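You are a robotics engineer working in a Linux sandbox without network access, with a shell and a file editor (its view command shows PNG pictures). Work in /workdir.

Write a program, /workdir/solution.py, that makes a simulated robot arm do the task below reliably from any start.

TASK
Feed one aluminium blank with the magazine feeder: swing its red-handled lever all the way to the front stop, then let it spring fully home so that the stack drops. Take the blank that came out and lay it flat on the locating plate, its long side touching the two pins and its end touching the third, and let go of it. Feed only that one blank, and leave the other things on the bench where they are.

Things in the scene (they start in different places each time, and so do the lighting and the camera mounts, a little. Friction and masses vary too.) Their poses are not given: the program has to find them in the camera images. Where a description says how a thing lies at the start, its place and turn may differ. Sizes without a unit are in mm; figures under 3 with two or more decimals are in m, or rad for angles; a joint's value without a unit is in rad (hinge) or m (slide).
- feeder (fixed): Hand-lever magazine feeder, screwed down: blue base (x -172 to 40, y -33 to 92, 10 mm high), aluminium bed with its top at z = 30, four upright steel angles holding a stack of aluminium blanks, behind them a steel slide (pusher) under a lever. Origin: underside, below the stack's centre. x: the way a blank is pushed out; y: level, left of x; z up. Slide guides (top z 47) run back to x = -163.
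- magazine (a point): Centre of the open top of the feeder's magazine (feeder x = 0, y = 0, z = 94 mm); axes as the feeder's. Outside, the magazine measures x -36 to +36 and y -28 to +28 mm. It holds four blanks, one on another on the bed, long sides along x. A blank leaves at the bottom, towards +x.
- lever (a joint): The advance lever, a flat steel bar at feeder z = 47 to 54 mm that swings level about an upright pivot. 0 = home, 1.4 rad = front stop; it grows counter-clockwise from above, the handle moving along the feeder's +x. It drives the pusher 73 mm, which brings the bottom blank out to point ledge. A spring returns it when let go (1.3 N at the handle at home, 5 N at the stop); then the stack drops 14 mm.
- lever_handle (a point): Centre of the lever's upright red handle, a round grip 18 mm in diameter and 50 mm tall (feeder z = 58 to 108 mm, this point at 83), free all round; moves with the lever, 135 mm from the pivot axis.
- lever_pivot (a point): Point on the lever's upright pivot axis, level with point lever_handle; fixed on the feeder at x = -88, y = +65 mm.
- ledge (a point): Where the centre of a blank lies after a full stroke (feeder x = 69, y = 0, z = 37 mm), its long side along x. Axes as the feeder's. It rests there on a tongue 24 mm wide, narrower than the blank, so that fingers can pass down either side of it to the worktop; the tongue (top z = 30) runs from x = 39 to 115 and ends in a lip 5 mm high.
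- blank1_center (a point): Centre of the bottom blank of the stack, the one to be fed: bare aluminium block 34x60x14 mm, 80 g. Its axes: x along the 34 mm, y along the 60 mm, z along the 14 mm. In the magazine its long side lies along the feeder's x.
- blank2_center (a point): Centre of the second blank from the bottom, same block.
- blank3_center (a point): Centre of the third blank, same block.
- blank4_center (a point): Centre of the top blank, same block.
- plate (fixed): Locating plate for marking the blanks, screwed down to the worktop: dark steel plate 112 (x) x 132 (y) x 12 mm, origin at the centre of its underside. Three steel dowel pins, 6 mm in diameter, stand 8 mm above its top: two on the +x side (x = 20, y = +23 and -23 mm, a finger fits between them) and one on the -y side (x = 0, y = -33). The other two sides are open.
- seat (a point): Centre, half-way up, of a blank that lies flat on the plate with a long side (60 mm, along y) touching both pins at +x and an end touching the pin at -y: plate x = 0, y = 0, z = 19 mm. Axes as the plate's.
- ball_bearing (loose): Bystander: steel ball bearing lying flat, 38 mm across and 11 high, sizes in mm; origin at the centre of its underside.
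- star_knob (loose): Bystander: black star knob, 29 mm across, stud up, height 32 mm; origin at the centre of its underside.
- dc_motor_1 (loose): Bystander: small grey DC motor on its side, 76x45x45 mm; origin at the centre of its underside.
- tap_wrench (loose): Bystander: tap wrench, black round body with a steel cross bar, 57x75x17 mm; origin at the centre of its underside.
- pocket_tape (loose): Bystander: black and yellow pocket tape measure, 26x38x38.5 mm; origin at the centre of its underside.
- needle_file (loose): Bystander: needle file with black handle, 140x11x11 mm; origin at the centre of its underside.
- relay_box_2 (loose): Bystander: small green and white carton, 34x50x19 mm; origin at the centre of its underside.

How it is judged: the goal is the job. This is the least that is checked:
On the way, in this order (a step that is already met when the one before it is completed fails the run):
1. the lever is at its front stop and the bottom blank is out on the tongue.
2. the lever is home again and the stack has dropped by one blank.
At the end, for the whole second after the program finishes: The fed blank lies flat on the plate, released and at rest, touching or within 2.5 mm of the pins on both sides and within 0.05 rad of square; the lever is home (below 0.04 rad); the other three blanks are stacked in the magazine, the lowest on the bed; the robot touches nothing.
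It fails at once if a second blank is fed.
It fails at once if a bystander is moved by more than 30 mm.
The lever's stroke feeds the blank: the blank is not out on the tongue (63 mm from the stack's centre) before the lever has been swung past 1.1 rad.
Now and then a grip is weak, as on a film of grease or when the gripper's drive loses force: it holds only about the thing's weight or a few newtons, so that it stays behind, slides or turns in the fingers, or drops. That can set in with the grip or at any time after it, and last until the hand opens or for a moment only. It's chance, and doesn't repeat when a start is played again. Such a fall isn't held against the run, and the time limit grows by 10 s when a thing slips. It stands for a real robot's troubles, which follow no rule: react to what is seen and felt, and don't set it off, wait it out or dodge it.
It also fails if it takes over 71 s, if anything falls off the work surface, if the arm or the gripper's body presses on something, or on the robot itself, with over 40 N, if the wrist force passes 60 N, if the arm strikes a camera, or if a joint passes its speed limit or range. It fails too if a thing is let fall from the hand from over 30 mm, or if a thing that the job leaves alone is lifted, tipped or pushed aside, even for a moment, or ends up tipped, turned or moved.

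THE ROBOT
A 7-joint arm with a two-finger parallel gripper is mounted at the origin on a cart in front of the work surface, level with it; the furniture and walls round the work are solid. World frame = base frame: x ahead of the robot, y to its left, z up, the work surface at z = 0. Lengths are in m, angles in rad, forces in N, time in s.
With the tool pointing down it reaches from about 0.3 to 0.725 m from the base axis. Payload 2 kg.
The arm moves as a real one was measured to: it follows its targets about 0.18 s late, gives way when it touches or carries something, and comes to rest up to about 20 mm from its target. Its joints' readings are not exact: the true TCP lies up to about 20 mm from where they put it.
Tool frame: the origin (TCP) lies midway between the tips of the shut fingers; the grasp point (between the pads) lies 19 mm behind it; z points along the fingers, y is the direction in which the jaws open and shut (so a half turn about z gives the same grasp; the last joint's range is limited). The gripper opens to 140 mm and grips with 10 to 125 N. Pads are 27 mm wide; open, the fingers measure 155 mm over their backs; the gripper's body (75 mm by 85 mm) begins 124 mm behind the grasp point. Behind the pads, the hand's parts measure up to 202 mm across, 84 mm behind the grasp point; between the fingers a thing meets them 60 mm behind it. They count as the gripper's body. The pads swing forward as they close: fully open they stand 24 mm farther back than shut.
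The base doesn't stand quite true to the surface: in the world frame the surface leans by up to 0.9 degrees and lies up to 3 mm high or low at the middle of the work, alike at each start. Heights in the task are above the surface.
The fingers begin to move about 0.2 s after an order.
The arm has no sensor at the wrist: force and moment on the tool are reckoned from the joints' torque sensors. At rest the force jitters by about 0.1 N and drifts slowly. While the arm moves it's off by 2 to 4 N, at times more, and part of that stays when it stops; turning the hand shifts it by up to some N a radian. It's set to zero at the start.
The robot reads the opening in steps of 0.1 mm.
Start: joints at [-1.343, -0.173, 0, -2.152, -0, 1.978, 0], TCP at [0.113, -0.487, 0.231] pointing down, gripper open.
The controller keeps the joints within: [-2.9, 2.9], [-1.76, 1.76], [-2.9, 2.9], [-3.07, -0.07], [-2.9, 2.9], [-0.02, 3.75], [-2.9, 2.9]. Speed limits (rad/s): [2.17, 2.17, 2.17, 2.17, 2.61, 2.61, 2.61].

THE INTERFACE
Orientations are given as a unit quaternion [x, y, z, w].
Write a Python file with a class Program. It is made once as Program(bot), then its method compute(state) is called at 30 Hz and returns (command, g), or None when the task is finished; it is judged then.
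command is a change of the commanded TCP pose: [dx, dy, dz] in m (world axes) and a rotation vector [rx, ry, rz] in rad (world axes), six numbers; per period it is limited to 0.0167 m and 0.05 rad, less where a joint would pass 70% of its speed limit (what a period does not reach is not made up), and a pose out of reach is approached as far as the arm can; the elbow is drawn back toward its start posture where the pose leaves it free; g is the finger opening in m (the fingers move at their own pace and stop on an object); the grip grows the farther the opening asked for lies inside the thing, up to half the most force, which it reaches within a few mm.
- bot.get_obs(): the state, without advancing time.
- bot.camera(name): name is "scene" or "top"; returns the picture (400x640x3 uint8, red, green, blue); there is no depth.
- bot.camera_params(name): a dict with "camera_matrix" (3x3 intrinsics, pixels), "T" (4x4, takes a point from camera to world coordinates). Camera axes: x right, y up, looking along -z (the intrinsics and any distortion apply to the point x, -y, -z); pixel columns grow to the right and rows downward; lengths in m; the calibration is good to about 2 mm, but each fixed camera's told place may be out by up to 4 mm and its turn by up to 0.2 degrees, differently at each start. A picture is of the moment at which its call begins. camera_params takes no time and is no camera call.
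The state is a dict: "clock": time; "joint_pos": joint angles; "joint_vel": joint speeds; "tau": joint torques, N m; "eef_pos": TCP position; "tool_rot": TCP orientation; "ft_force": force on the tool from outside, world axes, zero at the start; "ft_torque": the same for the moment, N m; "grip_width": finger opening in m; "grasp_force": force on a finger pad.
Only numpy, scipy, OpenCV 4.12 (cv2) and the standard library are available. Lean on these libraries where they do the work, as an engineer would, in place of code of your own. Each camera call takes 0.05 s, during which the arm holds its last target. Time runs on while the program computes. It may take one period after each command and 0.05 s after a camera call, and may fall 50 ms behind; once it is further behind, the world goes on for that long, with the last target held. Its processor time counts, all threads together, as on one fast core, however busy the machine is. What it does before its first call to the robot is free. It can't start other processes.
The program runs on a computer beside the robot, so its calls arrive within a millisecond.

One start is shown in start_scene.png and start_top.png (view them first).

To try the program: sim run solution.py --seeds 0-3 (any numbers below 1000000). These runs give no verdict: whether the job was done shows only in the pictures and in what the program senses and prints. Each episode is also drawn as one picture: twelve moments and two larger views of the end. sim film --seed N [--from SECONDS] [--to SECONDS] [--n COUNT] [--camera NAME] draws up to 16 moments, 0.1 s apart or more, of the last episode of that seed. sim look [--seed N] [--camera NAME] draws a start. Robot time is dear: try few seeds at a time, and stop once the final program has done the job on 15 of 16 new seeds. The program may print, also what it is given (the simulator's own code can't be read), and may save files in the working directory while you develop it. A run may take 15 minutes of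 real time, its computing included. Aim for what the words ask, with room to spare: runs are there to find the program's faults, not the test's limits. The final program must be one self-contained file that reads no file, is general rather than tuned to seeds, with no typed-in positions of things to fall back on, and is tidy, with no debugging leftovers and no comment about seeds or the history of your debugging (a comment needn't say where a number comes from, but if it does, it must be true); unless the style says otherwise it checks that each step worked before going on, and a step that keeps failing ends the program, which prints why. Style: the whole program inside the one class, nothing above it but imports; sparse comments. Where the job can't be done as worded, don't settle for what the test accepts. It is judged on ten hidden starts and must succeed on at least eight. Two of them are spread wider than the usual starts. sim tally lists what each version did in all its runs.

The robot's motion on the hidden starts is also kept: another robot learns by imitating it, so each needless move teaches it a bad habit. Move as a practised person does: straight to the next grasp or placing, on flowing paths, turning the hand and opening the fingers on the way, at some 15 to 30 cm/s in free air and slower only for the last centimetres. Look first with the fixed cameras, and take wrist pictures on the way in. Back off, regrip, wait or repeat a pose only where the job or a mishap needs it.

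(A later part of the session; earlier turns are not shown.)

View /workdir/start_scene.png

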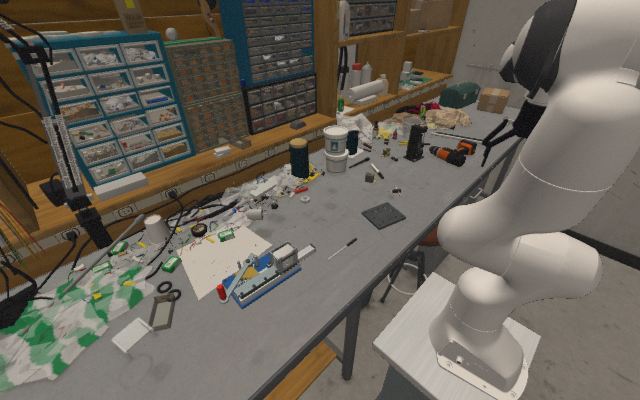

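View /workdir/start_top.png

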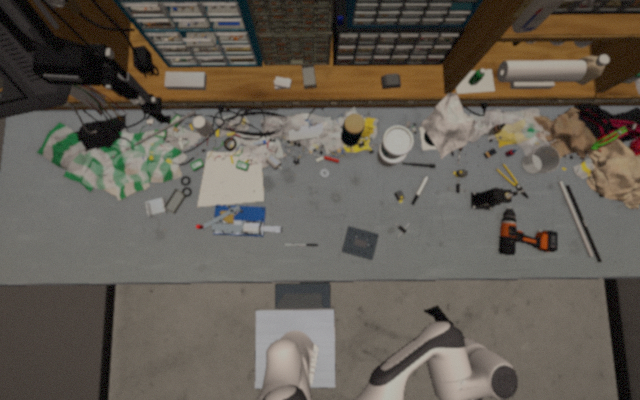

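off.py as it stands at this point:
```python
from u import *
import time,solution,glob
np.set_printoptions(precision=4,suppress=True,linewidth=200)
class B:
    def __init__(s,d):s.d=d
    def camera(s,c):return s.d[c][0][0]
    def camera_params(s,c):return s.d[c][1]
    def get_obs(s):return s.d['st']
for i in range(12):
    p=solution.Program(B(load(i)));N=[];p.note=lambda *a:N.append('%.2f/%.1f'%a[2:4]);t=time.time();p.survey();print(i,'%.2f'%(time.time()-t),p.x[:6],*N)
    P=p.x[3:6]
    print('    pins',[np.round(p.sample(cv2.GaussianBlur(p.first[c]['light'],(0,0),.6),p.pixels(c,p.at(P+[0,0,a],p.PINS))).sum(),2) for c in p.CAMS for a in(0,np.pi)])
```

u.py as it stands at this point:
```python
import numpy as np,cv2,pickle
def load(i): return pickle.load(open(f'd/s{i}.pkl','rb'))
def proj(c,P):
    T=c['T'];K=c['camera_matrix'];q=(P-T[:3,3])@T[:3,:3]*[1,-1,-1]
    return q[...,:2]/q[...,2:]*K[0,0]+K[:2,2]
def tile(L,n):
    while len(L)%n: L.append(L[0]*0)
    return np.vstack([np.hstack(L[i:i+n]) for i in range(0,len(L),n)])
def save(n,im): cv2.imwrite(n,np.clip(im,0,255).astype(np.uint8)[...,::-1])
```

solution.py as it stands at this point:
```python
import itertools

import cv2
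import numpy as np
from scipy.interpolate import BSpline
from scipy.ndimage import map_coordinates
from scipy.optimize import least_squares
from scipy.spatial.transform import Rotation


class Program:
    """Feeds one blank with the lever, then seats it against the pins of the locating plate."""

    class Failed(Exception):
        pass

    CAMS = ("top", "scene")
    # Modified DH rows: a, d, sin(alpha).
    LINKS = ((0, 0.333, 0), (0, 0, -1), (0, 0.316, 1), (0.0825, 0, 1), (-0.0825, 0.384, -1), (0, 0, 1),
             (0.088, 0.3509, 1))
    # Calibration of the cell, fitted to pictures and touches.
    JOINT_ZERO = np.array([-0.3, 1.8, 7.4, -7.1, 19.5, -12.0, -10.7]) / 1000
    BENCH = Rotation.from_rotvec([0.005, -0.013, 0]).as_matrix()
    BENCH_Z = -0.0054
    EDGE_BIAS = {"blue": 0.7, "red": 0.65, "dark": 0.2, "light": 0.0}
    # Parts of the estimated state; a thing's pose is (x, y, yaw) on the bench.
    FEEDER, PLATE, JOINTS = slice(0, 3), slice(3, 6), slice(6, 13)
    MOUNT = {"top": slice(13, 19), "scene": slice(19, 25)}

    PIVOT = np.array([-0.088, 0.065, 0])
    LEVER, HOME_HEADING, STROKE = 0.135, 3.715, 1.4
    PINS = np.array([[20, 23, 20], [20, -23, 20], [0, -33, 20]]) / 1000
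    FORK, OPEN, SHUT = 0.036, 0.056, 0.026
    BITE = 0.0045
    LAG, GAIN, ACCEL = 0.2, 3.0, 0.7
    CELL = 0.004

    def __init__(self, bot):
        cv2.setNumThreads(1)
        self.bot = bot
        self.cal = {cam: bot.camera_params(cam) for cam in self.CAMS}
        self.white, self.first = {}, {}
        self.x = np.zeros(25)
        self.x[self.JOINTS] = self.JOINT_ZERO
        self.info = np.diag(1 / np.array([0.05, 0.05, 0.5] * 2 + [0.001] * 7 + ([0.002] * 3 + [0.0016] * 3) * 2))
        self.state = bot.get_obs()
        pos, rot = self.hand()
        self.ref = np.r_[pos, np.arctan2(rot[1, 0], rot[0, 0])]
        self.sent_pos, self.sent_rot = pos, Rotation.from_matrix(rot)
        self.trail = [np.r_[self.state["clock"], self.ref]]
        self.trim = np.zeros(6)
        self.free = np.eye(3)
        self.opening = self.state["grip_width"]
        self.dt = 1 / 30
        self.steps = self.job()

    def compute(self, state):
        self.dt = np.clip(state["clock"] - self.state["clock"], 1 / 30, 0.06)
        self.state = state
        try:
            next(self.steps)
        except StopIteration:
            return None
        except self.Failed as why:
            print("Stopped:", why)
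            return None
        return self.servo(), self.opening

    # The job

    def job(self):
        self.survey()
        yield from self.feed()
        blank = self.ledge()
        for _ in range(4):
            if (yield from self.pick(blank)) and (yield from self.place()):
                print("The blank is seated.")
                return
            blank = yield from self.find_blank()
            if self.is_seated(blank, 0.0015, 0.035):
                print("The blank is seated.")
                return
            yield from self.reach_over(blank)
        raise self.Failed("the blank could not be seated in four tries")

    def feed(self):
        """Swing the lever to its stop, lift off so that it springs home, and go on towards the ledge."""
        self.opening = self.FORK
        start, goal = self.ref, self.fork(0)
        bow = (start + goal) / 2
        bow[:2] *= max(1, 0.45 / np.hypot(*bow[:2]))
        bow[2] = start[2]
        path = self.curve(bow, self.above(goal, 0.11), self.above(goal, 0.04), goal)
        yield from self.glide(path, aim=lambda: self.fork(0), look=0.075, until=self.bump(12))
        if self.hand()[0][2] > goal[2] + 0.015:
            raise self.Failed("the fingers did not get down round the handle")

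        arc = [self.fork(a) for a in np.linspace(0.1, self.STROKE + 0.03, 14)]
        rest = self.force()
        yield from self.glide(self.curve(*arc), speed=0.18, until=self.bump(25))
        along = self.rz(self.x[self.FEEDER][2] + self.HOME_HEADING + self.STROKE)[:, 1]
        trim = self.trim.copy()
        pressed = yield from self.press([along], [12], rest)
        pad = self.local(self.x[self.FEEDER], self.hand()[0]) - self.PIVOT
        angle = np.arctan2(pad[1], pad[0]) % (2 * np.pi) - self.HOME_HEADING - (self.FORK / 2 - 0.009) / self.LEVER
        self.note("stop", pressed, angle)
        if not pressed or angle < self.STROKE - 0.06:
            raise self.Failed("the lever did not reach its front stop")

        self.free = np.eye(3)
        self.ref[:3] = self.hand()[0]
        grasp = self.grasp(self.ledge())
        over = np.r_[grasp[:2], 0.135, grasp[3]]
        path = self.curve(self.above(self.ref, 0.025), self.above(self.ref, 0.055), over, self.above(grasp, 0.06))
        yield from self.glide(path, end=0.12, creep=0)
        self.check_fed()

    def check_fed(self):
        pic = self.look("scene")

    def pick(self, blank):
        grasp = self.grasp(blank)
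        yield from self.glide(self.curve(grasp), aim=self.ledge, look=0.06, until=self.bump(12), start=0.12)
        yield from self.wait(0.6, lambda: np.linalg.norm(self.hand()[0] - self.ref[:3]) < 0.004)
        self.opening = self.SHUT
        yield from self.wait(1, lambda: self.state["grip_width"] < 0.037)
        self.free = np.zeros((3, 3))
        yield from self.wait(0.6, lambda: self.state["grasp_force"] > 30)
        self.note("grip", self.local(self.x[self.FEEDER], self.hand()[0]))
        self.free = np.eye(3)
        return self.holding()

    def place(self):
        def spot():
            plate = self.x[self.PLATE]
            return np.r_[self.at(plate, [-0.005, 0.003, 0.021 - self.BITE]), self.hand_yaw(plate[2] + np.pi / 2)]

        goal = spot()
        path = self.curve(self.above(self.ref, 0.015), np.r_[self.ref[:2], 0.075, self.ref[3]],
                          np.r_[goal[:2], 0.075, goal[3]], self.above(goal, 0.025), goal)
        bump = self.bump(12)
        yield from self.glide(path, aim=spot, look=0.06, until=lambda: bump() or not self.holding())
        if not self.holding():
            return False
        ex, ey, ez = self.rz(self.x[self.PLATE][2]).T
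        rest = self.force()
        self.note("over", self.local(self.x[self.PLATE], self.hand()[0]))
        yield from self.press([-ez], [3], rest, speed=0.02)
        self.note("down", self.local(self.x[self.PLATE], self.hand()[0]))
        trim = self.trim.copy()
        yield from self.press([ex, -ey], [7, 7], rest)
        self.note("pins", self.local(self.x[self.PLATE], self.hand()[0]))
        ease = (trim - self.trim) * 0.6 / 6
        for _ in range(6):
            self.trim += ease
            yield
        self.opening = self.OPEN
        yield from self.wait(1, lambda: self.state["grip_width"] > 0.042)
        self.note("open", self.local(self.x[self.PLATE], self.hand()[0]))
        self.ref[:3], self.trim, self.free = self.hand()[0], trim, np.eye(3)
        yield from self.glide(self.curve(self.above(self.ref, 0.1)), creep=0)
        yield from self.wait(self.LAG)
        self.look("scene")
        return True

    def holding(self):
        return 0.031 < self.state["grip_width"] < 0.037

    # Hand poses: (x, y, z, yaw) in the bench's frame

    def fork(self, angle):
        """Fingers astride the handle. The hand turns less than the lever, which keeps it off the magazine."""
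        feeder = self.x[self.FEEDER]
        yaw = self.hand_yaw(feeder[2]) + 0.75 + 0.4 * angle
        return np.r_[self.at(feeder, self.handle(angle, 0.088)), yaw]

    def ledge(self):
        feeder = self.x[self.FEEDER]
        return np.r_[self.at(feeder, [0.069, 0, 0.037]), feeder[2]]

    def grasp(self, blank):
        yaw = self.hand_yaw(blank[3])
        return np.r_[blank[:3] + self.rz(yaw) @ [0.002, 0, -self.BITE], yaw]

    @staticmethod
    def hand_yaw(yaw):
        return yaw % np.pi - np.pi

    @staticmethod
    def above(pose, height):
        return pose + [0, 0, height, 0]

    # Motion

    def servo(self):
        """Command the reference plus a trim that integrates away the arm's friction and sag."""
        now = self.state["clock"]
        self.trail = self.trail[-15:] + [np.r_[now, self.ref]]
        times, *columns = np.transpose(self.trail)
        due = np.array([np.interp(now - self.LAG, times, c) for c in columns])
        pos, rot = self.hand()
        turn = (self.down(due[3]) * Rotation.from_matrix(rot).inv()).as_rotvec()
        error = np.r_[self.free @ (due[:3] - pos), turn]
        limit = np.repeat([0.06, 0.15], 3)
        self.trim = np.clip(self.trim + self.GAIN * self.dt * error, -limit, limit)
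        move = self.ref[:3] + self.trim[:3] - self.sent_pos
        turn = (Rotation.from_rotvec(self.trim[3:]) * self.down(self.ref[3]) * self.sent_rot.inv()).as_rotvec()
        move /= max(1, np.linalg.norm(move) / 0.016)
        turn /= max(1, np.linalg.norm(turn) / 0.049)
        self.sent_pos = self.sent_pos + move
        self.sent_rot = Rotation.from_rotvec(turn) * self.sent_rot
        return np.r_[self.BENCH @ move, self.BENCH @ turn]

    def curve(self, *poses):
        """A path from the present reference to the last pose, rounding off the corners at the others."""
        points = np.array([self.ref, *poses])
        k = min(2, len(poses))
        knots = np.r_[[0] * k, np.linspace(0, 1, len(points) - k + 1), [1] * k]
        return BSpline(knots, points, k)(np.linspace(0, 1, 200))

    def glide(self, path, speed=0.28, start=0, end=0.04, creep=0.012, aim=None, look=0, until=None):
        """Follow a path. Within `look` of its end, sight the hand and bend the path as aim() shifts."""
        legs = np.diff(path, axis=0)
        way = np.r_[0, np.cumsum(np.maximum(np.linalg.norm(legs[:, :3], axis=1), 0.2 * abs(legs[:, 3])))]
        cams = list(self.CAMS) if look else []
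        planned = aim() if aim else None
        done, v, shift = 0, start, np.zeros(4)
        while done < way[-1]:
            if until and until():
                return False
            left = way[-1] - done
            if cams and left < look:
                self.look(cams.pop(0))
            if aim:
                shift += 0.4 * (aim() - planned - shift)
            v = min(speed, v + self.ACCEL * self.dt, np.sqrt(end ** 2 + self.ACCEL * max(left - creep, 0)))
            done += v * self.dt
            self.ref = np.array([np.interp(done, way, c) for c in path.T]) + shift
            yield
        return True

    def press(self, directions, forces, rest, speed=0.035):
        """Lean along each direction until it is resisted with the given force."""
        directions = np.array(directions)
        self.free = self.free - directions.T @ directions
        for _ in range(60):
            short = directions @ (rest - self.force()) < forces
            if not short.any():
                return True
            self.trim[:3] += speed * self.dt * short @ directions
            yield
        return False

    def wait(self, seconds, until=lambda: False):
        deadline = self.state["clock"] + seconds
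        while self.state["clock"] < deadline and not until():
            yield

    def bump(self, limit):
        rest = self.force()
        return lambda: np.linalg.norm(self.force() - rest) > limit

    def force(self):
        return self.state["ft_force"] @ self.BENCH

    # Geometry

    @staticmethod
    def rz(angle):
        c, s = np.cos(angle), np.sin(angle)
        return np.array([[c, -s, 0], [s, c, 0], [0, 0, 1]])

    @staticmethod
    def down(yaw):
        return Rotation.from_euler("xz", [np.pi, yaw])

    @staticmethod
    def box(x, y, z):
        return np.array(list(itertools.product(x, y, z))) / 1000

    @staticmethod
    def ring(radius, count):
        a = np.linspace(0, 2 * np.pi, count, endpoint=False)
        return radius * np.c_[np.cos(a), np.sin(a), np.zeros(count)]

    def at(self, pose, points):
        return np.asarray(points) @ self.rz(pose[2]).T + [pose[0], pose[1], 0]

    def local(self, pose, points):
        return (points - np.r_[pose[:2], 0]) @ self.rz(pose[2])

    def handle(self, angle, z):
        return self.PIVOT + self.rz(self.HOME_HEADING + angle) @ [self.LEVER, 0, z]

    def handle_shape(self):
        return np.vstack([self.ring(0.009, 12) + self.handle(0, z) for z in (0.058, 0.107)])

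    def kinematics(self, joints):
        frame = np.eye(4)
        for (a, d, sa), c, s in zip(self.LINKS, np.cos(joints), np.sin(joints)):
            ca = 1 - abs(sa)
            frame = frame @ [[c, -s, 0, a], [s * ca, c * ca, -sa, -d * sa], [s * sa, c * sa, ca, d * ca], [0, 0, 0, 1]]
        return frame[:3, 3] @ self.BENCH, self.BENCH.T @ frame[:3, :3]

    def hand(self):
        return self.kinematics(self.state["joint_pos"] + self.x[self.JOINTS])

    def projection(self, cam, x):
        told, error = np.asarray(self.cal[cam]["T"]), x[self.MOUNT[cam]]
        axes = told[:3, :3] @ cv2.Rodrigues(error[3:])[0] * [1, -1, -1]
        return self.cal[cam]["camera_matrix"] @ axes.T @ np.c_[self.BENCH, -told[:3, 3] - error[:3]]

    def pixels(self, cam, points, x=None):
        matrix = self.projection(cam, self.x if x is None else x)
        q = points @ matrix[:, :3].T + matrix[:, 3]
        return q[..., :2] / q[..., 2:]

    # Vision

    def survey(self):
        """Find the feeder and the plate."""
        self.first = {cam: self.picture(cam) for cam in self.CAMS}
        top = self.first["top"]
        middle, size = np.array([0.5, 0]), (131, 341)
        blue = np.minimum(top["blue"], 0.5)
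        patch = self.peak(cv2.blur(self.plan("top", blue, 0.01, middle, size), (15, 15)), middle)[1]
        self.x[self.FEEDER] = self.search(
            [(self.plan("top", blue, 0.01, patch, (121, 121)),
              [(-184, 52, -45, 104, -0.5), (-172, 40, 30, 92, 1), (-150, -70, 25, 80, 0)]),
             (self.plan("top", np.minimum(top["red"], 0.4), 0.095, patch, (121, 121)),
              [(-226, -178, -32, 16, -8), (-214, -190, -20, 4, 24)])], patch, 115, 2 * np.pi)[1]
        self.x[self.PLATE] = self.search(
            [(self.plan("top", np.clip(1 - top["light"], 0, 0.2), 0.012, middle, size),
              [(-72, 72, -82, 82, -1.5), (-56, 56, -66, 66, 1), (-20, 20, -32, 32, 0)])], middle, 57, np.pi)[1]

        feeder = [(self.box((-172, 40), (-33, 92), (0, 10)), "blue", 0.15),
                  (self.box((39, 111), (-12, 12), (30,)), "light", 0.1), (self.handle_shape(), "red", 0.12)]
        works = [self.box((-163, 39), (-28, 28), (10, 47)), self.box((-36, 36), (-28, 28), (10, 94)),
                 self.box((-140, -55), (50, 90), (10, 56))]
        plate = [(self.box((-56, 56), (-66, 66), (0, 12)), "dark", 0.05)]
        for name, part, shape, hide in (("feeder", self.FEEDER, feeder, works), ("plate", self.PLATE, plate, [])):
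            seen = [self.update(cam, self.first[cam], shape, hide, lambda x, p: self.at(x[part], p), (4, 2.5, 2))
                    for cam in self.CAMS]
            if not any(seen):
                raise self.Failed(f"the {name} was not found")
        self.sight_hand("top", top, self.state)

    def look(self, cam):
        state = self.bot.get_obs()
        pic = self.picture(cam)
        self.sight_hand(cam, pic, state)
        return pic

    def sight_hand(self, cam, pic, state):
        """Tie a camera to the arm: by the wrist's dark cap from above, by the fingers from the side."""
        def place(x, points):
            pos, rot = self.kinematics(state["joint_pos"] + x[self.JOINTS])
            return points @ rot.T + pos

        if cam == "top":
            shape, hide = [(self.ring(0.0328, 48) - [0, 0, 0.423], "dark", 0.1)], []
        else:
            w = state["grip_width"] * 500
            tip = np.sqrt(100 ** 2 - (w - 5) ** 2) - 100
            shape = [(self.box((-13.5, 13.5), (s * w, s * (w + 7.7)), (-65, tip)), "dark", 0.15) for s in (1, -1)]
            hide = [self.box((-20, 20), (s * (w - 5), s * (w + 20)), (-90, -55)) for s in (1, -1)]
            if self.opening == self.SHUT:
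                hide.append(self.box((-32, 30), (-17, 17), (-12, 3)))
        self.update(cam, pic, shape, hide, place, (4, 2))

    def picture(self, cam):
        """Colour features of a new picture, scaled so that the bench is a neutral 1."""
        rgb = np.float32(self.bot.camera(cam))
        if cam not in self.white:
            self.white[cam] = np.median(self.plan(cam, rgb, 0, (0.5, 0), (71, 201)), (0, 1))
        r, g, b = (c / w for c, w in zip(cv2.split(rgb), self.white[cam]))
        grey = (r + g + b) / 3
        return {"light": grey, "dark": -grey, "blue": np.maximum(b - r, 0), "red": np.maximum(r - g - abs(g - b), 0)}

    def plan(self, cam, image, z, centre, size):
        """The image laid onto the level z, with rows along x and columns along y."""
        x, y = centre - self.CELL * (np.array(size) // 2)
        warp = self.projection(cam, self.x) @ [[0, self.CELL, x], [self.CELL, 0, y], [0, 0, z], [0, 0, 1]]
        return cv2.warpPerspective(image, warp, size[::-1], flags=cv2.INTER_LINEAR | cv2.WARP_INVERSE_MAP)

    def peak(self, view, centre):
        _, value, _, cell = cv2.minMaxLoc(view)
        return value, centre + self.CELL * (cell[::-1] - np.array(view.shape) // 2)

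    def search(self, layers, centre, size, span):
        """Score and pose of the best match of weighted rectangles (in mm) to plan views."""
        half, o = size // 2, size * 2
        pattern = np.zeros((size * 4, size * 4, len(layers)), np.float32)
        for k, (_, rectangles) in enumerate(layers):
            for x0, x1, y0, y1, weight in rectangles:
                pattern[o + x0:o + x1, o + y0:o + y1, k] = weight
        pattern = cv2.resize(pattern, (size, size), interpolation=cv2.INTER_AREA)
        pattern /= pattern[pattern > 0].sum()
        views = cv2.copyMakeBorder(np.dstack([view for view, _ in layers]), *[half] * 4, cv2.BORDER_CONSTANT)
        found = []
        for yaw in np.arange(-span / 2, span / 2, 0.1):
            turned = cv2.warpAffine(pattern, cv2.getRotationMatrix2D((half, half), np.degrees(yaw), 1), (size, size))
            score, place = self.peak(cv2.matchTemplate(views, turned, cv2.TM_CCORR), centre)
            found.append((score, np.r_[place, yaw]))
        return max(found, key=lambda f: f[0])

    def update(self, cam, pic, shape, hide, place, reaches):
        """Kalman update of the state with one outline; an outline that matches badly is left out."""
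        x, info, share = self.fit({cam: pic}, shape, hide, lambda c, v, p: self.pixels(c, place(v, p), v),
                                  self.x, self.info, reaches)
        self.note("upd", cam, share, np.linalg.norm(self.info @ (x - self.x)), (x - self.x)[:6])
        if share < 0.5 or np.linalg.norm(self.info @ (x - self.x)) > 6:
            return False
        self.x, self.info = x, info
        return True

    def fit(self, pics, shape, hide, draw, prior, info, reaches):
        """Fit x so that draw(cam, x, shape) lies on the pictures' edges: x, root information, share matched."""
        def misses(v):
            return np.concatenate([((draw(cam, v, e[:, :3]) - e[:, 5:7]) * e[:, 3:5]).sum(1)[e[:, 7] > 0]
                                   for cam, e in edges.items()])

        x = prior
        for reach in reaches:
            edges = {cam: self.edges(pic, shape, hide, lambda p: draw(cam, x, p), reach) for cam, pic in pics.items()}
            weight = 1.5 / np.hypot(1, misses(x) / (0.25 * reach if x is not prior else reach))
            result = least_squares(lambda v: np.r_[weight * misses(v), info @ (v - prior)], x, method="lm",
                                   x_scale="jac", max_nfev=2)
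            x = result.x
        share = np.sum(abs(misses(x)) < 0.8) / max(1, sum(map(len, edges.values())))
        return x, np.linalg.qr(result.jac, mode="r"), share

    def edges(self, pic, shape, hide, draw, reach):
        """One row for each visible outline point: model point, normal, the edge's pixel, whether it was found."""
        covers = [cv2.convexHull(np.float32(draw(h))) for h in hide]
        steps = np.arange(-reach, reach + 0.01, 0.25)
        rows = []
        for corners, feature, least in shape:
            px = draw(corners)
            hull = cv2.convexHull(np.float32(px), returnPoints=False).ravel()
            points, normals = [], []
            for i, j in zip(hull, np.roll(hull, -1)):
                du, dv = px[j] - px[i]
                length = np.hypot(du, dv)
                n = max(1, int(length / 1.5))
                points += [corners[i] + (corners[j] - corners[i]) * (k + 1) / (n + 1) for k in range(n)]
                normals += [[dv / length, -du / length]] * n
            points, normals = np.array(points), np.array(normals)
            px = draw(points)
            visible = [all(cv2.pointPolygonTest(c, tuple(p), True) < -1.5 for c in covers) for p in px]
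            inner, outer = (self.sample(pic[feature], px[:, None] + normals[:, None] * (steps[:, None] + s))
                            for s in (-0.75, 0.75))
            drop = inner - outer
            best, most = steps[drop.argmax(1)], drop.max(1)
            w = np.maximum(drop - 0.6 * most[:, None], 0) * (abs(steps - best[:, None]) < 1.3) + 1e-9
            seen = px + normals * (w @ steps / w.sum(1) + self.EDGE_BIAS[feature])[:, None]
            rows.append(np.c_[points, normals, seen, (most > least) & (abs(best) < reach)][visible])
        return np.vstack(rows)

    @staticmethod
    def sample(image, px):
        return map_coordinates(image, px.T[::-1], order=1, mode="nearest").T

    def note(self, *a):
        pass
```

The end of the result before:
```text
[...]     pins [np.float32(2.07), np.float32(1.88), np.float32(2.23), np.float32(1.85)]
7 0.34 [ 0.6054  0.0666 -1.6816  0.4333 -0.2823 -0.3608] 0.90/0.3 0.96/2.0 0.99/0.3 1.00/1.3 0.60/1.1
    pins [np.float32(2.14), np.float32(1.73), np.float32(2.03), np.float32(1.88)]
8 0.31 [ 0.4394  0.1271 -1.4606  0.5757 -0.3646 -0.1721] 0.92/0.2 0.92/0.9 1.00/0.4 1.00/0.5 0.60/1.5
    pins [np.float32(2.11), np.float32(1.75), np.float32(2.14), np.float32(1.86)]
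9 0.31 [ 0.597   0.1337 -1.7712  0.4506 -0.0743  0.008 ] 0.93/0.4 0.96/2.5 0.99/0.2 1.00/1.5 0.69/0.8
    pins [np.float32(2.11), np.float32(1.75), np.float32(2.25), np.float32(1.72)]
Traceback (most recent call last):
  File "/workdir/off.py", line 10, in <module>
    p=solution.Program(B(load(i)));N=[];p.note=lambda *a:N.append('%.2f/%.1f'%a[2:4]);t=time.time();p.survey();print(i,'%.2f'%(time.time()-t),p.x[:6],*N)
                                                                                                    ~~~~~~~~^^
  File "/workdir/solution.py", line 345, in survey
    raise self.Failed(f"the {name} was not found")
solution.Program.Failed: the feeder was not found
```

```bash
cd /workdir; python3 - <<'E'
s=open('solution.py').read()
s=s.replace("[-0.3, 1.8, 7.4, -7.1, 19.5, -12.0, -10.7]","[-0.8, 3.6, 7.9, -7.7, 19.8, -13.0, -10.9]").replace("[0.005, -0.013, 0]","[0.0051, -0.0135, 0]")
s=s.replace("BENCH_Z = -0.0054","BENCH_ORIGIN = np.array([0, 0, -0.0052])")
s=s.replace("return frame[:3, 3] @ self.BENCH,","return (frame[:3, 3] - self.BENCH_ORIGIN) @ self.BENCH,")
s=s.replace("np.c_[self.BENCH, -told[:3, 3] - error[:3]]","np.c_[self.BENCH, self.BENCH_ORIGIN - told[:3, 3] - error[:3]]")
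s=s.replace('''        self.sight_hand("top", top, self.state)
''','')
open('solution.py','w').write(s)
E
cat > t.py <<'E'
exec(open('off.py').read().split('for i in')[0])
L=[]
for i in (10,0,6):
    p=solution.Program(B(load(i)));p.note=print
    try:p.survey()
    except Exception as e:print(e)
    print(p.x[:6]);t=p.first['top']
    L+=[cv2.resize(np.dstack([p.plan('top',t[k],.01,np.array([.5,0]),(131,341)) for k in('red','light','blue')])*[500,60,500],None,fx=3,fy=3)]
save('a.png',tile(L,1))
E
python3 t.py
```

View /workdir/a.png

```text
upd top 0.12643678160919541 0.17458099447396225 [0.0043 0.0011 0.0344 0.     0.     0.    ]
upd scene 0.06451612903225806 0.42132736635659385 [ 0.0109 -0.0026  0.1776  0.      0.      0.    ]
the feeder was not found
[ 0.728   0.064   1.6584  0.584  -0.28    0.3292]
upd top 0.9178082191780822 0.13768678728099826 [-0.004   0.0006 -0.0373  0.      0.      0.    ]
upd scene 0.9508196721311475 1.844472422036881 [-0.0027 -0.0004 -0.0042  0.      0.      0.    ]
upd top 1.0 0.33999503223527777 [-0.     -0.     -0.     -0.0029  0.0006  0.0254]
upd scene 1.0 2.1727773414646365 [-0.0013  0.0009 -0.0008 -0.0018 -0.0003 -0.0003]
[ 0.592   0.1131 -1.6839  0.4153 -0.1236  0.3543]
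upd top 0.918918918918919 0.3508349875527796 [ 0.0067 -0.0004  0.0441  0.      0.      0.    ]
upd scene 0.9485294117647058 2.1786585301005466 [ 0.0045  0.0024 -0.0024  0.      0.      0.    ]
upd top 0.9736842105263158 0.1764735221484662 [ 0.     -0.      0.      0.0062  0.0027  0.0298]
upd scene 1.0 1.4304775847619977 [-0.0003  0.0007  0.0001 -0.0012  0.     -0.    ]
[ 0.5389  0.2306 -1.6997  0.6011 -0.3333  0.359 ]
```

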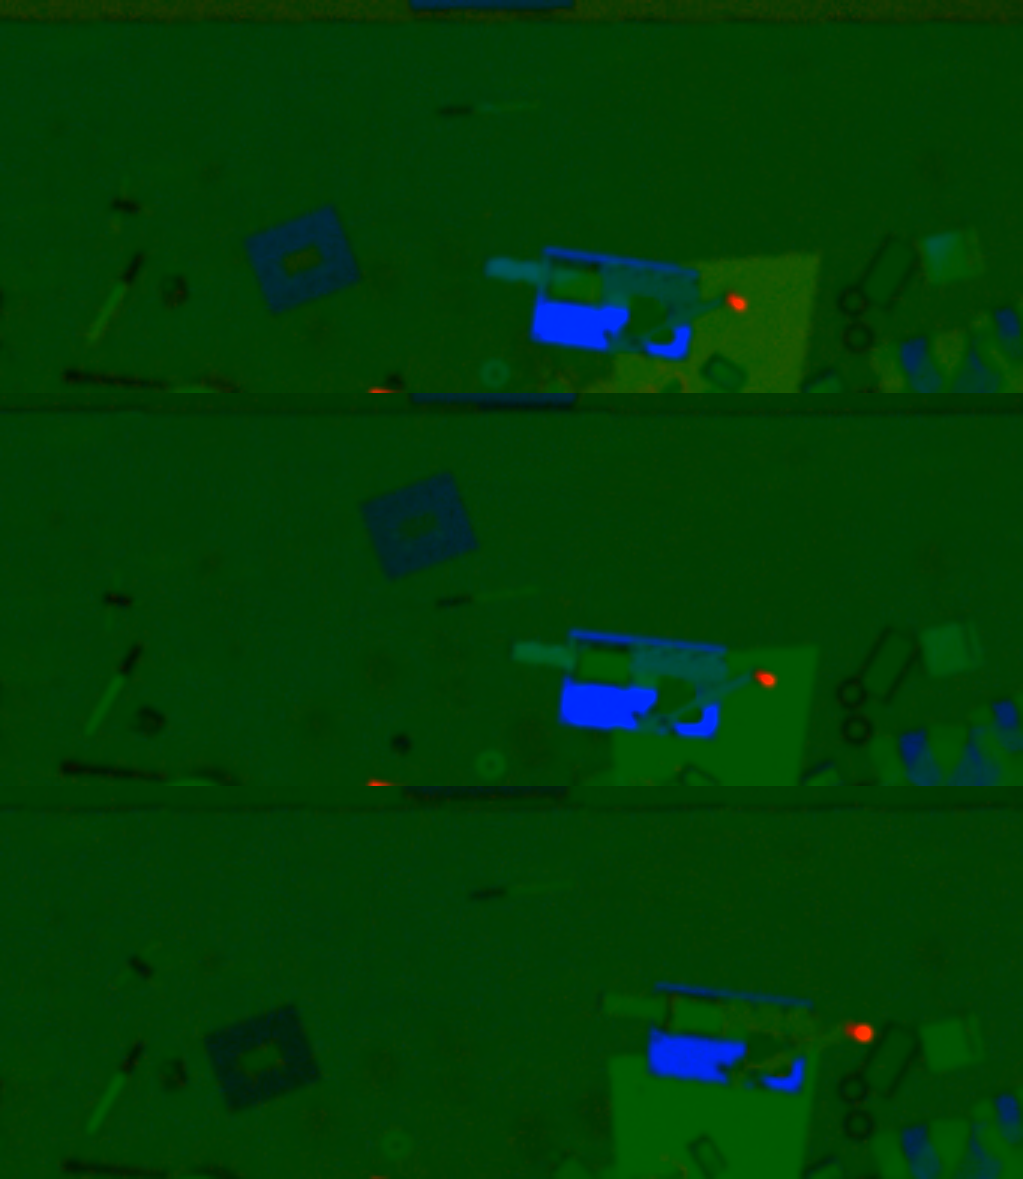

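```bash
cd /workdir; python3 - <<'E'
s=open('solution.py').read()
a=s.index('        self.x[self.FEEDER] = self.search(');b=s.index('        self.x[self.PLATE] = self.search(')
s=s[:a]+'''        above, aside = (self.plan(cam, self.first[cam]["red"], 0.095, patch, (131, 131)) for cam in self.CAMS)
        red = np.minimum(above, cv2.dilate(aside, np.ones((7, 7)))).clip(0, 0.4)
        self.x[self.FEEDER] = self.search(
            [(self.plan("top", blue, 0.01, patch, (131, 131)),
              [(-184, 52, -45, 104, -0.5), (-172, 40, -33, 30, 0), (-172, 40, 30, 92, 1), (-150, -70, 25, 80, 0)]),
             (red, [(-214, -190, -20, 4, 24)])], patch, 115, 2 * np.pi)[1]
'''+s[b:]
open('solution.py','w').write(s)
E
OMP_NUM_THREADS=1 python3 off.py | grep -v pins
cat > dev_tail.py <<'E'

import pickle,hashlib
np.set_printoptions(precision=4,suppress=True,linewidth=200)
Base=Program
class Tap:
    def __init__(s,b):s.b=b;s.shots=[]
    def get_obs(s):return s.b.get_obs()
    def camera_params(s,c):return s.b.camera_params(c)
    def camera(s,c):
        st=s.b.get_obs();im=s.b.camera(c);s.shots.append((c,st,im));return im
class Program(Base):
    def __init__(s,bot):
        s.log=[];s.notes=[];Base.__init__(s,Tap(bot));s.steps=s.all()
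    def note(s,*a):
        print('%.2f'%s.state['clock'],*[round(float(v),3) if isinstance(v,float) else v for v in a],'F',s.force().round(1),'g %.1f %.0f'%(s.state['grip_width']*1e3,s.state['grasp_force']))
    def all(s):
        try: yield from s.job()
        except Exception as e:
            import traceback;print('FAIL',e if isinstance(e,s.Failed) else traceback.format_exc())
        print('END %.1f'%s.state['clock'])
        s.free=np.eye(3)
        yield from s.glide(s.curve(np.r_[s.ref[:2],.2,s.ref[3]],np.array([.15,-.42,.23,-1.5])),creep=0)
        yield from s.wait(.3)
        pics={c:s.picture(c) for c in s.CAMS};P=s.x[s.PLATE]
        for c in s.CAMS:
            x,_,q=s.fit({c:pics[c]},[(s.box((-17,17),(-30,30),(26,)),'light',.15)],[],lambda c,v,p:s.pixels(c,s.at(P,s.at(v,p))),np.zeros(3),np.diag([10,10,1.]),(3,2,2))
            print('TRUTH',c,(x*1e3).round(1),round(q,2))
    def compute(s,st):
        r=Base.compute(s,st);s.log.append((st,s.ref.copy(),s.trim.copy(),s.hand(),s.opening))
        if r is None:
            h=hashlib.md5(np.array(s.cal['top']['T']).tobytes()).hexdigest()[:6];print(h,s.x[:6],((s.x[6:13]-s.JOINT_ZERO)*1e3).round(1))
            pickle.dump(dict(log=s.log,shots=s.bot.shots,cal=s.cal,x=s.x),open(f'd/r{h}.pkl','wb'))
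        return r
E
cat solution.py dev_tail.py > dev.py; sim run dev.py --seeds 0-1
```

```text
0 0.34 [ 0.592   0.1131 -1.6839  0.4153 -0.1236  0.3543] 0.92/0.1 0.95/1.8 1.00/0.3 1.00/2.2
1 0.34 [ 0.4759  0.1142 -1.3942  0.6136 -0.2467 -0.1129] 0.95/0.4 0.92/1.5 0.99/0.2 1.00/1.6
2 0.34 [ 0.4615  0.023  -1.7398  0.4196 -0.3316  0.2172] 0.94/0.3 0.93/1.8 1.00/0.0 1.00/1.3
3 0.32 [ 0.5255  0.0947 -1.6332  0.4938 -0.2737  0.0706] 0.91/0.2 0.94/1.2 1.00/0.3 1.00/1.3
4 0.35 [ 0.5675  0.1169 -1.7418  0.6477 -0.1894 -0.2915] 0.91/0.3 0.96/0.8 0.99/0.2 1.00/1.2
5 0.36 [ 0.6123  0.0484 -1.6602  0.5702 -0.2758 -0.3432] 0.92/0.1 0.92/0.9 0.99/0.3 1.00/1.8
6 0.32 [ 0.5389  0.2306 -1.6997  0.6011 -0.3333  0.359 ] 0.92/0.4 0.95/2.2 0.97/0.2 1.00/1.4
7 0.32 [ 0.6052  0.0666 -1.6827  0.4322 -0.2837 -0.3613] 0.92/0.2 0.97/1.6 0.99/0.2 1.00/1.4
8 0.33 [ 0.4404  0.1253 -1.4612  0.5773 -0.3687 -0.1722] 0.92/0.4 0.91/1.2 1.00/0.2 1.00/0.5
9 0.33 [ 0.5974  0.1347 -1.7721  0.4505 -0.0741  0.0079] 0.90/0.2 0.96/1.5 1.00/0.1 1.00/1.8
10 0.34 [ 0.6064  0.0788 -1.7173  0.5836 -0.2778  0.3727] 0.92/0.1 0.96/0.8 0.99/0.1 1.00/1.5
11 0.34 [ 0.4465  0.0007 -1.7615  0.5742 -0.3437 -0.0194] 0.95/0.4 0.90/0.8 0.99/0.1 1.00/0.6
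seed 0: ran (13.04 s, 0.24 s of it while the program computed)
  peaks (forces smoothed over 0.04 s; joint_speed as a share of its limit): {'wrist_N': 8.38, 'joint_speed': 0.39}
  printed:
    0.00 upd top 0.918 0.128 [-0.004   0.0007 -0.0369  0.      0.      0.    ] F [0. 0. 0.] g 139.9 0
    0.00 upd scene 0.951 1.846 [-0.0026 -0.0004 -0.0044  0.      0.      0.    ] F [0. 0. 0.] g 139.9 0
    0.00 upd top 0.987 0.365 [-0.     -0.     -0.     -0.0027  0.0006  0.0275] F [0. 0. 0.] g 139.9 0
    0.00 upd scene 1.0 2.262 [-0.0013  0.001  -0.0009 -0.002  -0.0002 -0.0012] F [0. 0. 0.] g 139.9 0
    3.91 upd top 0.792 0.791 [-0.0005 -0.0011 -0.0002 -0.0005 -0.0011 -0.0001] F [-2.   0.7  0. ] g 36.0 0
    3.99 upd scene 0.659 1.086 [ 0.0004  0.0008 -0.0003  0.0005  0.0006  0.0001] F [-2.9  2.3  2.4] g 36.0 0
    8.28 stop False 1.825 F [-4.  -0.  -0.3] g 36.0 0
    FAIL the lever did not reach its front stop
    END 8.3
    TRUTH top [0. 0. 0.] 0.0
    TRUTH scene [ -3.2   3.  375.9] 0.12
    8ccf31 [ 0.5919  0.1129 -1.6842  0.4153 -0.1241  0.3555] [ 0.1  0.1 -0.  -0.2 -0.2 -0.4 -0. ]
seed 1: ran (14.42 s, 0.24 s of it while the program computed)
  peaks (forces smoothed over 0.04 s; joint_speed as a share of its limit): {'wrist_N': 27.69, 'joint_speed': 0.52}
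  printed:
    0.00 upd top 0.947 0.398 [0.0086 0.0021 0.0475 0.     0.     0.    ] F [0. 0. 0.] g 139.9 0
    0.00 upd scene 0.915 1.541 [ 0.0024 -0.0029 -0.0007  0.      0.      0.    ] F [0. 0. 0.] g 139.9 0
    0.00 upd top 0.987 0.206 [-0.      0.     -0.      0.0048 -0.0023 -0.0434] F [0. 0. 0.] g 139.9 0
    0.00 upd scene 1.0 1.472 [ 0.0008 -0.001   0.0003  0.0008 -0.0002  0.0012] F [0. 0. 0.] g 139.9 0
    3.71 upd top 0.896 0.422 [ 0.0006 -0.0003 -0.      0.0006 -0.0003 -0.0001] F [ 1.6  3.4 -0.8] g 36.0 0
    3.79 upd scene 1.0 1.871 [-0.001  -0.0011  0.0003 -0.001  -0.001  -0.0002] F [0.6 5.1 0.5] g 36.0 0
    6.78 stop True 1.449 F [-4.7 13.   4.9] g 36.0 4
    8.21 upd scene 1.0 0.837 [-0.0004  0.0001 -0.0005 -0.0005 -0.0002 -0.0003] F [0.7 2.  1.1] g 36.0 0
    8.29 upd top 0.958 0.464 [ 0.0001 -0.0001  0.0001  0.0002 -0.0002  0.0002] F [ 0.1 -0.9  2.3] g 36.0 0
    8.38 upd scene 1.0 0.087 [0. 0. 0. 0. 0. 0.] F [ 0.3 -0.3  1. ] g 36.0 0
    9.99 grip [0.0715 0.0061 0.0444] F [ 1.6  1.  14.1] g 25.9 7
    FAIL Traceback (most recent call last):
      File "/workdir/dev.py", line 482, in all
        try: yield from s.job()
             ^^^^^^^^^^^^^^^^^^
      File "/workdir/dev.py", line 79, in job
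        blank = yield from self.find_blank()
                           ^^^^^^^^^^^^^^^
    AttributeError: 'Program' object has no attribute 'find_blank'
    
    END 10.0
    TRUTH top [0. 0. 0.] 0.0
    TRUTH scene [1.4 4.1 1. ] 0.09
    699124 [ 0.4751  0.1129 -1.3945  0.6129 -0.2481 -0.1134] [ 0.3 -0.4  0.2  0.4  0.2  0.6 -0. ]
seed 0 drawn, picture: /workdir/pics/film_17_0.png
seed 1 drawn, picture: /workdir/pics/film_17_1.png
2 run
```

```bash
cd /workdir; cat > lg.py <<'E'
from u import *
import solution,sys
from scipy.spatial.transform import Rotation
np.set_printoptions(precision=1,suppress=True,linewidth=200,floatmode='fixed')
p=object.__new__(solution.Program)
h,t0,t1,n,mode=sys.argv[1:6]
d=pickle.load(open(f'd/r{h}.pkl','rb'));X=d['x'][3:6] if mode=='p' else d['x'][:3]
for st,ref,trim,(pos,rot),g in d['log'][::int(n)]:
    if float(t0)<=st['clock']<=float(t1):
        a,b=p.local(X,ref[:3]),p.local(X,pos);R=p.rz(X[2])
        if mode=='l':
            f=lambda v:np.array([np.hypot(*(v-p.PIVOT)[:2]),np.arctan2(*(v-p.PIVOT)[1::-1])%(2*np.pi)-3.715,v[2]])
            a,b=f(a),f(b);R=p.rz(X[2]+3.715+b[1])
        print('%.2f'%st['clock'],a*1e3,b*1e3,'T',np.int32(trim[:3]@R*1e3),'F',st['ft_force']@R,'r',np.int32((Rotation.from_matrix(rot)*p.down(ref[3]).inv()).as_rotvec()@R*1e3),'%.1f %.0f'%(st['grip_width']*1e3,st['grasp_force']))
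E
python3 lg.py 8ccf31 3.8 7 3 l; echo; python3 lg.py 699124 3.8 7.5 3 l;echo; python3 lg.py 699124 7.5 9 3 f
```

```text
3.84 [135.1   0.5 165.5] [110.7 268.8 192.6] T [-10 -31  -4] F [ 1.7  2.7 -0.1] r [-20   0 -13] 36.0 0
3.99 [135.0   1.0 139.8] [130.9  29.4 176.1] T [ -2 -32  -5] F [3.4 1.5 2.4] r [ -9 -11   0] 36.0 0
4.14 [135.0   0.2 119.9] [142.7 -40.4 149.4] T [ -2 -30  -6] F [2.4 0.3 0.0] r [ 14 -18   5] 36.0 0
4.24 [135.0   0.0 108.7] [141.4 -30.1 132.0] T [ -5 -29  -6] F [ 0.5  1.4 -0.2] r [ 32 -16   2] 36.0 0
4.34 [135.0   0.0 101.2] [137.7 -40.0 115.7] T [ -6 -28  -5] F [ 1.7  3.0 -2.9] r [ 36 -14  -2] 36.0 0
4.44 [135.0   0.0  96.9] [134.2 -53.7 101.9] T [ -5 -26  -3] F [ 0.6  1.5 -2.1] r [ 31 -11  -7] 36.0 0
4.54 [135.0   0.0  92.9] [132.3 -60.1  92.1] T [ -5 -23  -1] F [0.6 2.1 0.2] r [22 -6 -7] 36.0 0
4.64 [135.0   0.0  88.9] [132.6 -65.9  85.7] T [ -4 -21   1] F [ 0.9  3.0 -0.8] r [13 -2 -4] 36.0 0
4.74 [134.9  17.3  88.0] [133.0 -62.5  82.4] T [ -3 -18   5] F [ 1.4  2.3 -0.7] r [ 5  4 -7] 36.0 0
4.84 [134.8  86.6  88.0] [133.2 -48.3  81.7] T [ -3 -16   7] F [ 1.3  1.9 -0.9] r [  0  10 -32] 36.0 0
4.94 [134.8 206.3  88.0] [134.1 -18.5  83.3] T [ -3 -14   9] F [ 2.3  1.3 -2.2] r [ -3  13 -80] 36.0 0
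5.04 [134.8 339.9  88.0] [135.4  37.5  85.9] T [ -4 -12  10] F [ 1.2  0.4 -0.5] r [  -6   12 -118] 36.0 0
5.14 [134.8 473.5  88.0] [136.4 116.8  88.2] T [-6 -9 10] F [ 1.2 -0.7 -3.6] r [ -10   10 -132] 36.0 1
5.24 [134.8 607.1  88.0] [137.1 214.9  89.3] T [-7 -4  9] F [ 3.3 -2.9 -3.7] r [ -16    5 -132] 36.0 2
5.34 [134.8 740.7  88.0] [138.2 340.7  89.4] T [-9  2  9] F [ 6.3 -3.5 -3.5] r [ -19   -1 -127] 36.0 2
5.44 [134.8 874.3  88.0] [139.8 487.1  89.4] T [-10   8   9] F [ 4.7 -2.3 -2.1] r [ -19   -6 -119] 36.0 2
5.54 [ 134.8 1007.9   88.0] [141.5 649.7  89.5] T [-10  14   8] F [ 6.0 -4.2 -2.9] r [ -17   -8 -111] 36.0 2
5.64 [ 134.8 1133.4   88.0] [141.7 823.3  90.2] T [-9 18  8] F [ 6.5 -5.3 -2.5] r [ -12   -3 -104] 36.0 2
5.74 [ 134.8 1232.4   88.0] [ 142.8 1000.1   90.6] T [-8 21  7] F [ 5.2 -6.0 -0.9] r [ -6   0 -89] 36.0 2
5.84 [ 134.8 1304.0   88.0] [ 144.6 1160.0   90.7] T [-7 21  6] F [ 3.6 -6.6 -2.2] r [  0   1 -70] 36.0 3
5.94 [ 134.7 1347.4   88.0] [ 145.9 1285.2   90.6] T [-8 20  5] F [ 3.4 -4.3 -2.3] r [  3   3 -48] 36.0 2
6.04 [ 134.8 1377.1   88.0] [ 146.4 1366.7   90.6] T [-10  19   4] F [ 4.9 -6.6 -0.6] r [  5   4 -31] 36.0 2
6.14 [ 134.9 1406.8   88.0] [ 146.4 1407.2   90.5] T [-13  17   4] F [ 3.6 -7.0 -0.7] r [  6   3 -22] 36.0 2
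6.24 [ 135.0 1430.0   88.0] [ 146.4 1422.9   90.5] T [-16  15   3] F [ 3.5 -6.5 -0.9] r [  6   3 -15] 36.0 2
6.34 [ 135.0 1430.0   88.0] [ 146.3 1427.2   90.5] T [-19  18   2] F [ 2.5 -8.0 -2.1] r [ 5  4 -2] 36.0 2
6.44 [ 135.0 1430.0   88.0] [ 145.9 1429.9   90.5] T [-22  22   1] F [ 3.6 -8.2 -1.3] r [3 4 4] 36.0 2
6.54 [ 135.0 1430.0   88.0] [ 144.1 1439.6   90.3] T [-25  26   1] F [ 4.3 -8.3 -0.9] r [1 5 7] 36.0 3
6.64 [ 135.0 1430.0   88.0] [ 141.1 1457.3   90.0] T [-26  30   0] F [ 4.3 -9.2 -0.3] r [0 6 6] 36.0 3
6.74 [ 135.0 1430.0   88.0] [ 137.5 1479.8   89.4] T [-26  34   0] F [  3.9 -10.0  -0.5] r [-1  8  4] 36.0 3
6.84 [ 135.0 1430.0   88.0] [ 134.1 1502.9   88.6] T [-25  38   0] F [  4.2 -10.3  -1.4] r [-3  9  1] 36.0 3
6.94 [ 135.0 1430.0   88.0] [ 131.4 1523.0   87.8] T [-23  42   0] F [  3.5 -11.0   0.4] r [-4 10  0] 36.0 3

3.94 [134.9  -2.7 120.6] [139.0 -22.5 160.2] T [ -4 -35  -7] F [ 1.6 -4.0  2.3] r [0 6 7] 36.0 0
4.04 [134.9  -1.7 109.2] [138.9 -56.2 144.2] T [ -4 -34 -11] F [ 2.8 -3.2  0.2] r [ 1 -3  7] 36.0 0
4.14 [134.9  -1.4 101.5] [136.2 -76.0 125.3] T [ -4 -31 -12] F [ 1.5 -3.6 -0.1] r [  2 -13   4] 36.0 0
4.24 [134.9  -1.4  97.1] [134.1 -73.3 106.6] T [ -4 -28 -12] F [ 0.5 -3.1 -0.9] r [  7 -22   1] 36.0 0
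4.34 [134.9  -1.4  93.1] [133.8 -55.8  92.2] T [ -4 -26 -10] F [ 2.5 -2.0 -1.6] r [ 12 -27   0] 36.0 0
4.44 [134.9  -1.4  89.1] [135.0 -38.7  83.9] T [ -5 -24  -7] F [ 0.8 -1.8 -1.9] r [ 14 -28  -1] 36.0 0
4.54 [134.8  15.9  88.0] [137.1 -29.8  80.2] T [ -5 -22  -3] F [ 0.5 -1.6 -1.6] r [ 13 -23  -8] 36.0 0
4.64 [134.6  85.3  88.0] [139.4 -28.5  78.6] T [ -7 -21   0] F [ 0.7 -1.9 -0.2] r [ 11 -18 -33] 36.0 0
4.74 [134.7 205.1  88.0] [139.8 -14.4  78.9] T [ -8 -20   3] F [ 1.4 -3.5 -0.7] r [  9 -11 -77] 36.0 0
4.84 [134.6 338.9  88.0] [137.2  32.2  80.3] T [-11 -18   5] F [ 0.8 -4.9  1.4] r [   7    1 -115] 36.0 0
4.94 [134.6 472.7  88.0] [135.3 115.6  82.1] T [-12 -14   7] F [ 1.3 -6.5 -1.7] r [   3    5 -129] 36.0 1
5.04 [134.6 606.5  88.0] [135.1 222.0  83.6] T [-14  -8   8] F [ 3.6 -9.1 -1.9] r [  -2    3 -129] 36.0 2
5.14 [134.6 740.3  88.0] [135.1 361.4  85.2] T [-15  -1   9] F [  2.5 -10.6  -1.1] r [  -5    2 -124] 36.0 2
5.24 [134.6 874.2  88.0] [134.8 527.5  87.2] T [-15   4  10] F [  3.1 -10.4  -3.1] r [  -4    4 -119] 36.0 2
5.34 [ 134.6 1008.0   88.0] [135.1 709.7  89.3] T [-14   9  10] F [ 1.2 -9.1 -2.8] r [  -1    8 -115] 36.0 2
5.44 [ 134.6 1133.8   88.0] [136.6 891.1  90.8] T [-13  11   9] F [-0.7 -7.9 -3.6] r [   1   11 -110] 36.0 3
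5.54 [ 134.6 1233.0   88.0] [ 138.5 1049.3   91.4] T [-12  12   8] F [-5.3 -8.3 -5.7] r [  0  16 -97] 36.0 3
5.64 [ 134.5 1304.7   88.0] [ 139.8 1173.3   91.4] T [-12  12   7] F [-3.9 -7.8 -5.0] r [ -4  21 -79] 36.0 3
5.74 [ 134.5 1348.2   88.0] [ 140.5 1257.4   91.4] T [-12  11   6] F [-5.8 -7.4 -4.6] r [-10  23 -57] 36.0 3
5.84 [ 134.5 1377.9   88.0] [ 141.0 1310.4   91.5] T [-14  12   5] F [-7.0 -6.8 -5.0] r [-11  25 -37] 36.0 3
5.94 [ 134.6 1407.7   88.0] [ 141.1 1339.8   91.5] T [-15  12   4] F [-6.5 -8.4 -3.8] r [ -7  26 -26] 36.0 3
6.04 [ 134.8 1430.9   88.0] [ 140.6 1356.0   91.4] T [-17  13   3] F [-1.7 -9.0  1.4] r [ -2  25 -15] 36.0 2
6.14 [ 134.8 1430.9   88.0] [ 140.0 1374.5   91.4] T [-18  17   2] F [-1.4 -9.7  0.5] r [ 3 23  1] 36.0 2
6.24 [ 134.8 1430.9   88.0] [ 138.9 1396.4   91.1] T [-19  21   1] F [ -1.1 -10.1   1.5] r [ 6 21  9] 36.0 2
6.34 [ 134.8 1430.9   88.0] [ 137.5 1418.6   90.5] T [-20  25   0] F [ -0.8 -10.4   0.6] r [ 7 16 11] 36.0 2
6.44 [ 134.8 1430.9   88.0] [ 135.9 1441.0   89.8] T [-20  29   0] F [ -2.0 -10.3   1.5] r [ 5 10  9] 36.0 2
6.54 [ 134.8 1430.9   88.0] [ 134.4 1464.3   88.9] T [-19  33   0] F [-3.8 -8.7  1.1] r [2 5 7] 36.0 2
6.64 [ 134.8 1430.9   88.0] [ 133.1 1488.5   88.1] T [-17  37   0] F [-5.0 -8.4  1.9] r [0 1 4] 36.0 2
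6.74 [ 134.8 1430.9   88.0] [ 132.5 1512.4   87.4] T [-15  41   0] F [ -4.4 -10.3   3.0] r [-3  0  1] 36.0 3
6.84 [ 132.6 1516.5   92.0] [ 132.6 1515.0   87.4] T [-14  37   0] F [ -5.4 -12.4   2.5] r [-6 -5  2] 36.0 4
6.94 [ 132.6 1516.5  103.7] [ 132.7 1522.0   87.4] T [-14  34   0] F [ -7.6 -16.9   1.1] r [-8 -8  4] 36.0 6
7.04 [ 132.6 1516.5  122.4] [ 132.6 1516.8   87.7] T [-14  34   0] F [ -8.4 -11.8  -6.4] r [-11 -12   6] 36.0 5
7.14 [ 133.0 1574.4  136.0] [ 132.2 1519.0   89.1] T [-14  33   3] F [ -8.1 -11.2  -9.4] r [-12 -13 101] 36.0 5
7.24 [ 134.4 1657.8  138.6] [ 130.2 1535.3   97.0] T [-13  33  10] F [-6.2 -8.3 -6.9] r [-17 -15 234] 36.0 2
7.34 [ 136.7 1738.9  139.3] [ 127.5 1645.4  115.1] T [-8 32 17] F [-5.0 -2.4  0.2] r [ -7  -8 305] 36.0 0
7.44 [ 139.8 1816.9  139.3] [ 131.9 1795.6  135.4] T [-2 28 20] F [-3.6 -2.6 -0.9] r [  7  -4 327] 36.0 0

7.54 [ 24.1 -25.1 138.7] [ 21.1 -22.2 150.0] T [13 18 18] F [-3.2  1.9  0.7] r [ 10 -13 331] 36.0 0
7.64 [ 33.9 -19.7 137.4] [ 30.7 -20.6 156.6] T [ 8 14 14] F [-1.1  3.6  1.6] r [ 12 -14 328] 36.0 0
7.74 [ 43.8 -14.4 134.8] [ 37.0 -20.9 156.8] T [ 4 13  8] F [-1.6  2.6  2.1] r [ 10 -14 323] 36.0 0
7.84 [ 53.1  -9.4 130.2] [ 41.9 -22.4 153.2] T [ 1 13  3] F [-3.1  1.5  0.5] r [  2 -13 309] 36.0 0
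7.94 [ 61.2  -5.0 123.3] [ 47.0 -23.7 146.7] T [ 0 15  0] F [-0.7  1.9  1.5] r [-11 -10 278] 36.0 0
8.04 [ 67.9  -1.3 111.7] [ 53.0 -23.6 138.6] T [ 0 19 -3] F [-1.2  0.2  1.9] r [-27  -6 228] 36.0 0
8.14 [70.9  0.2 96.6] [ 59.8 -19.5 128.8] T [ 0 23 -5] F [-2.6  1.9  2.1] r [-36  -3 131] 36.0 0
8.29 [71.0  0.2 77.0] [ 68.8  -8.0 107.8] T [ 0 27 -6] F [ 0.9 -0.1  2.3] r [-31  -2  -4] 36.0 0
8.49 [71.0  0.2 56.0] [72.3 -0.6 79.9] T [ 0 28 -7] F [-0.4  0.6  0.8] r [-30   1 -49] 36.0 0
8.59 [71.0  0.1 47.4] [72.4  4.3 69.4] T [ 0 28 -8] F [-1.1  0.4  1.7] r [-22   2 -50] 36.0 0
8.69 [71.0  0.1 42.5] [72.4  8.2 56.4] T [ 0 26 -9] F [-0.8  0.0  0.6] r [-10   2 -50] 36.0 0
8.79 [71.0  0.1 39.8] [72.1  7.8 43.5] T [ 0 23 -8] F [ -3.5 -10.7  60.1] r [ -5   3 -50] 36.2 38
8.89 [71.0  0.1 39.8] [72.4  9.8 43.8] T [-1 20 -8] F [-2.5 -6.2 31.1] r [  3   2 -43] 36.0 18
8.99 [71.0  0.1 39.8] [72.3  9.9 43.9] T [-1 17 -9] F [-2.2 -1.2 10.3] r [  7   2 -32] 36.0 5
```

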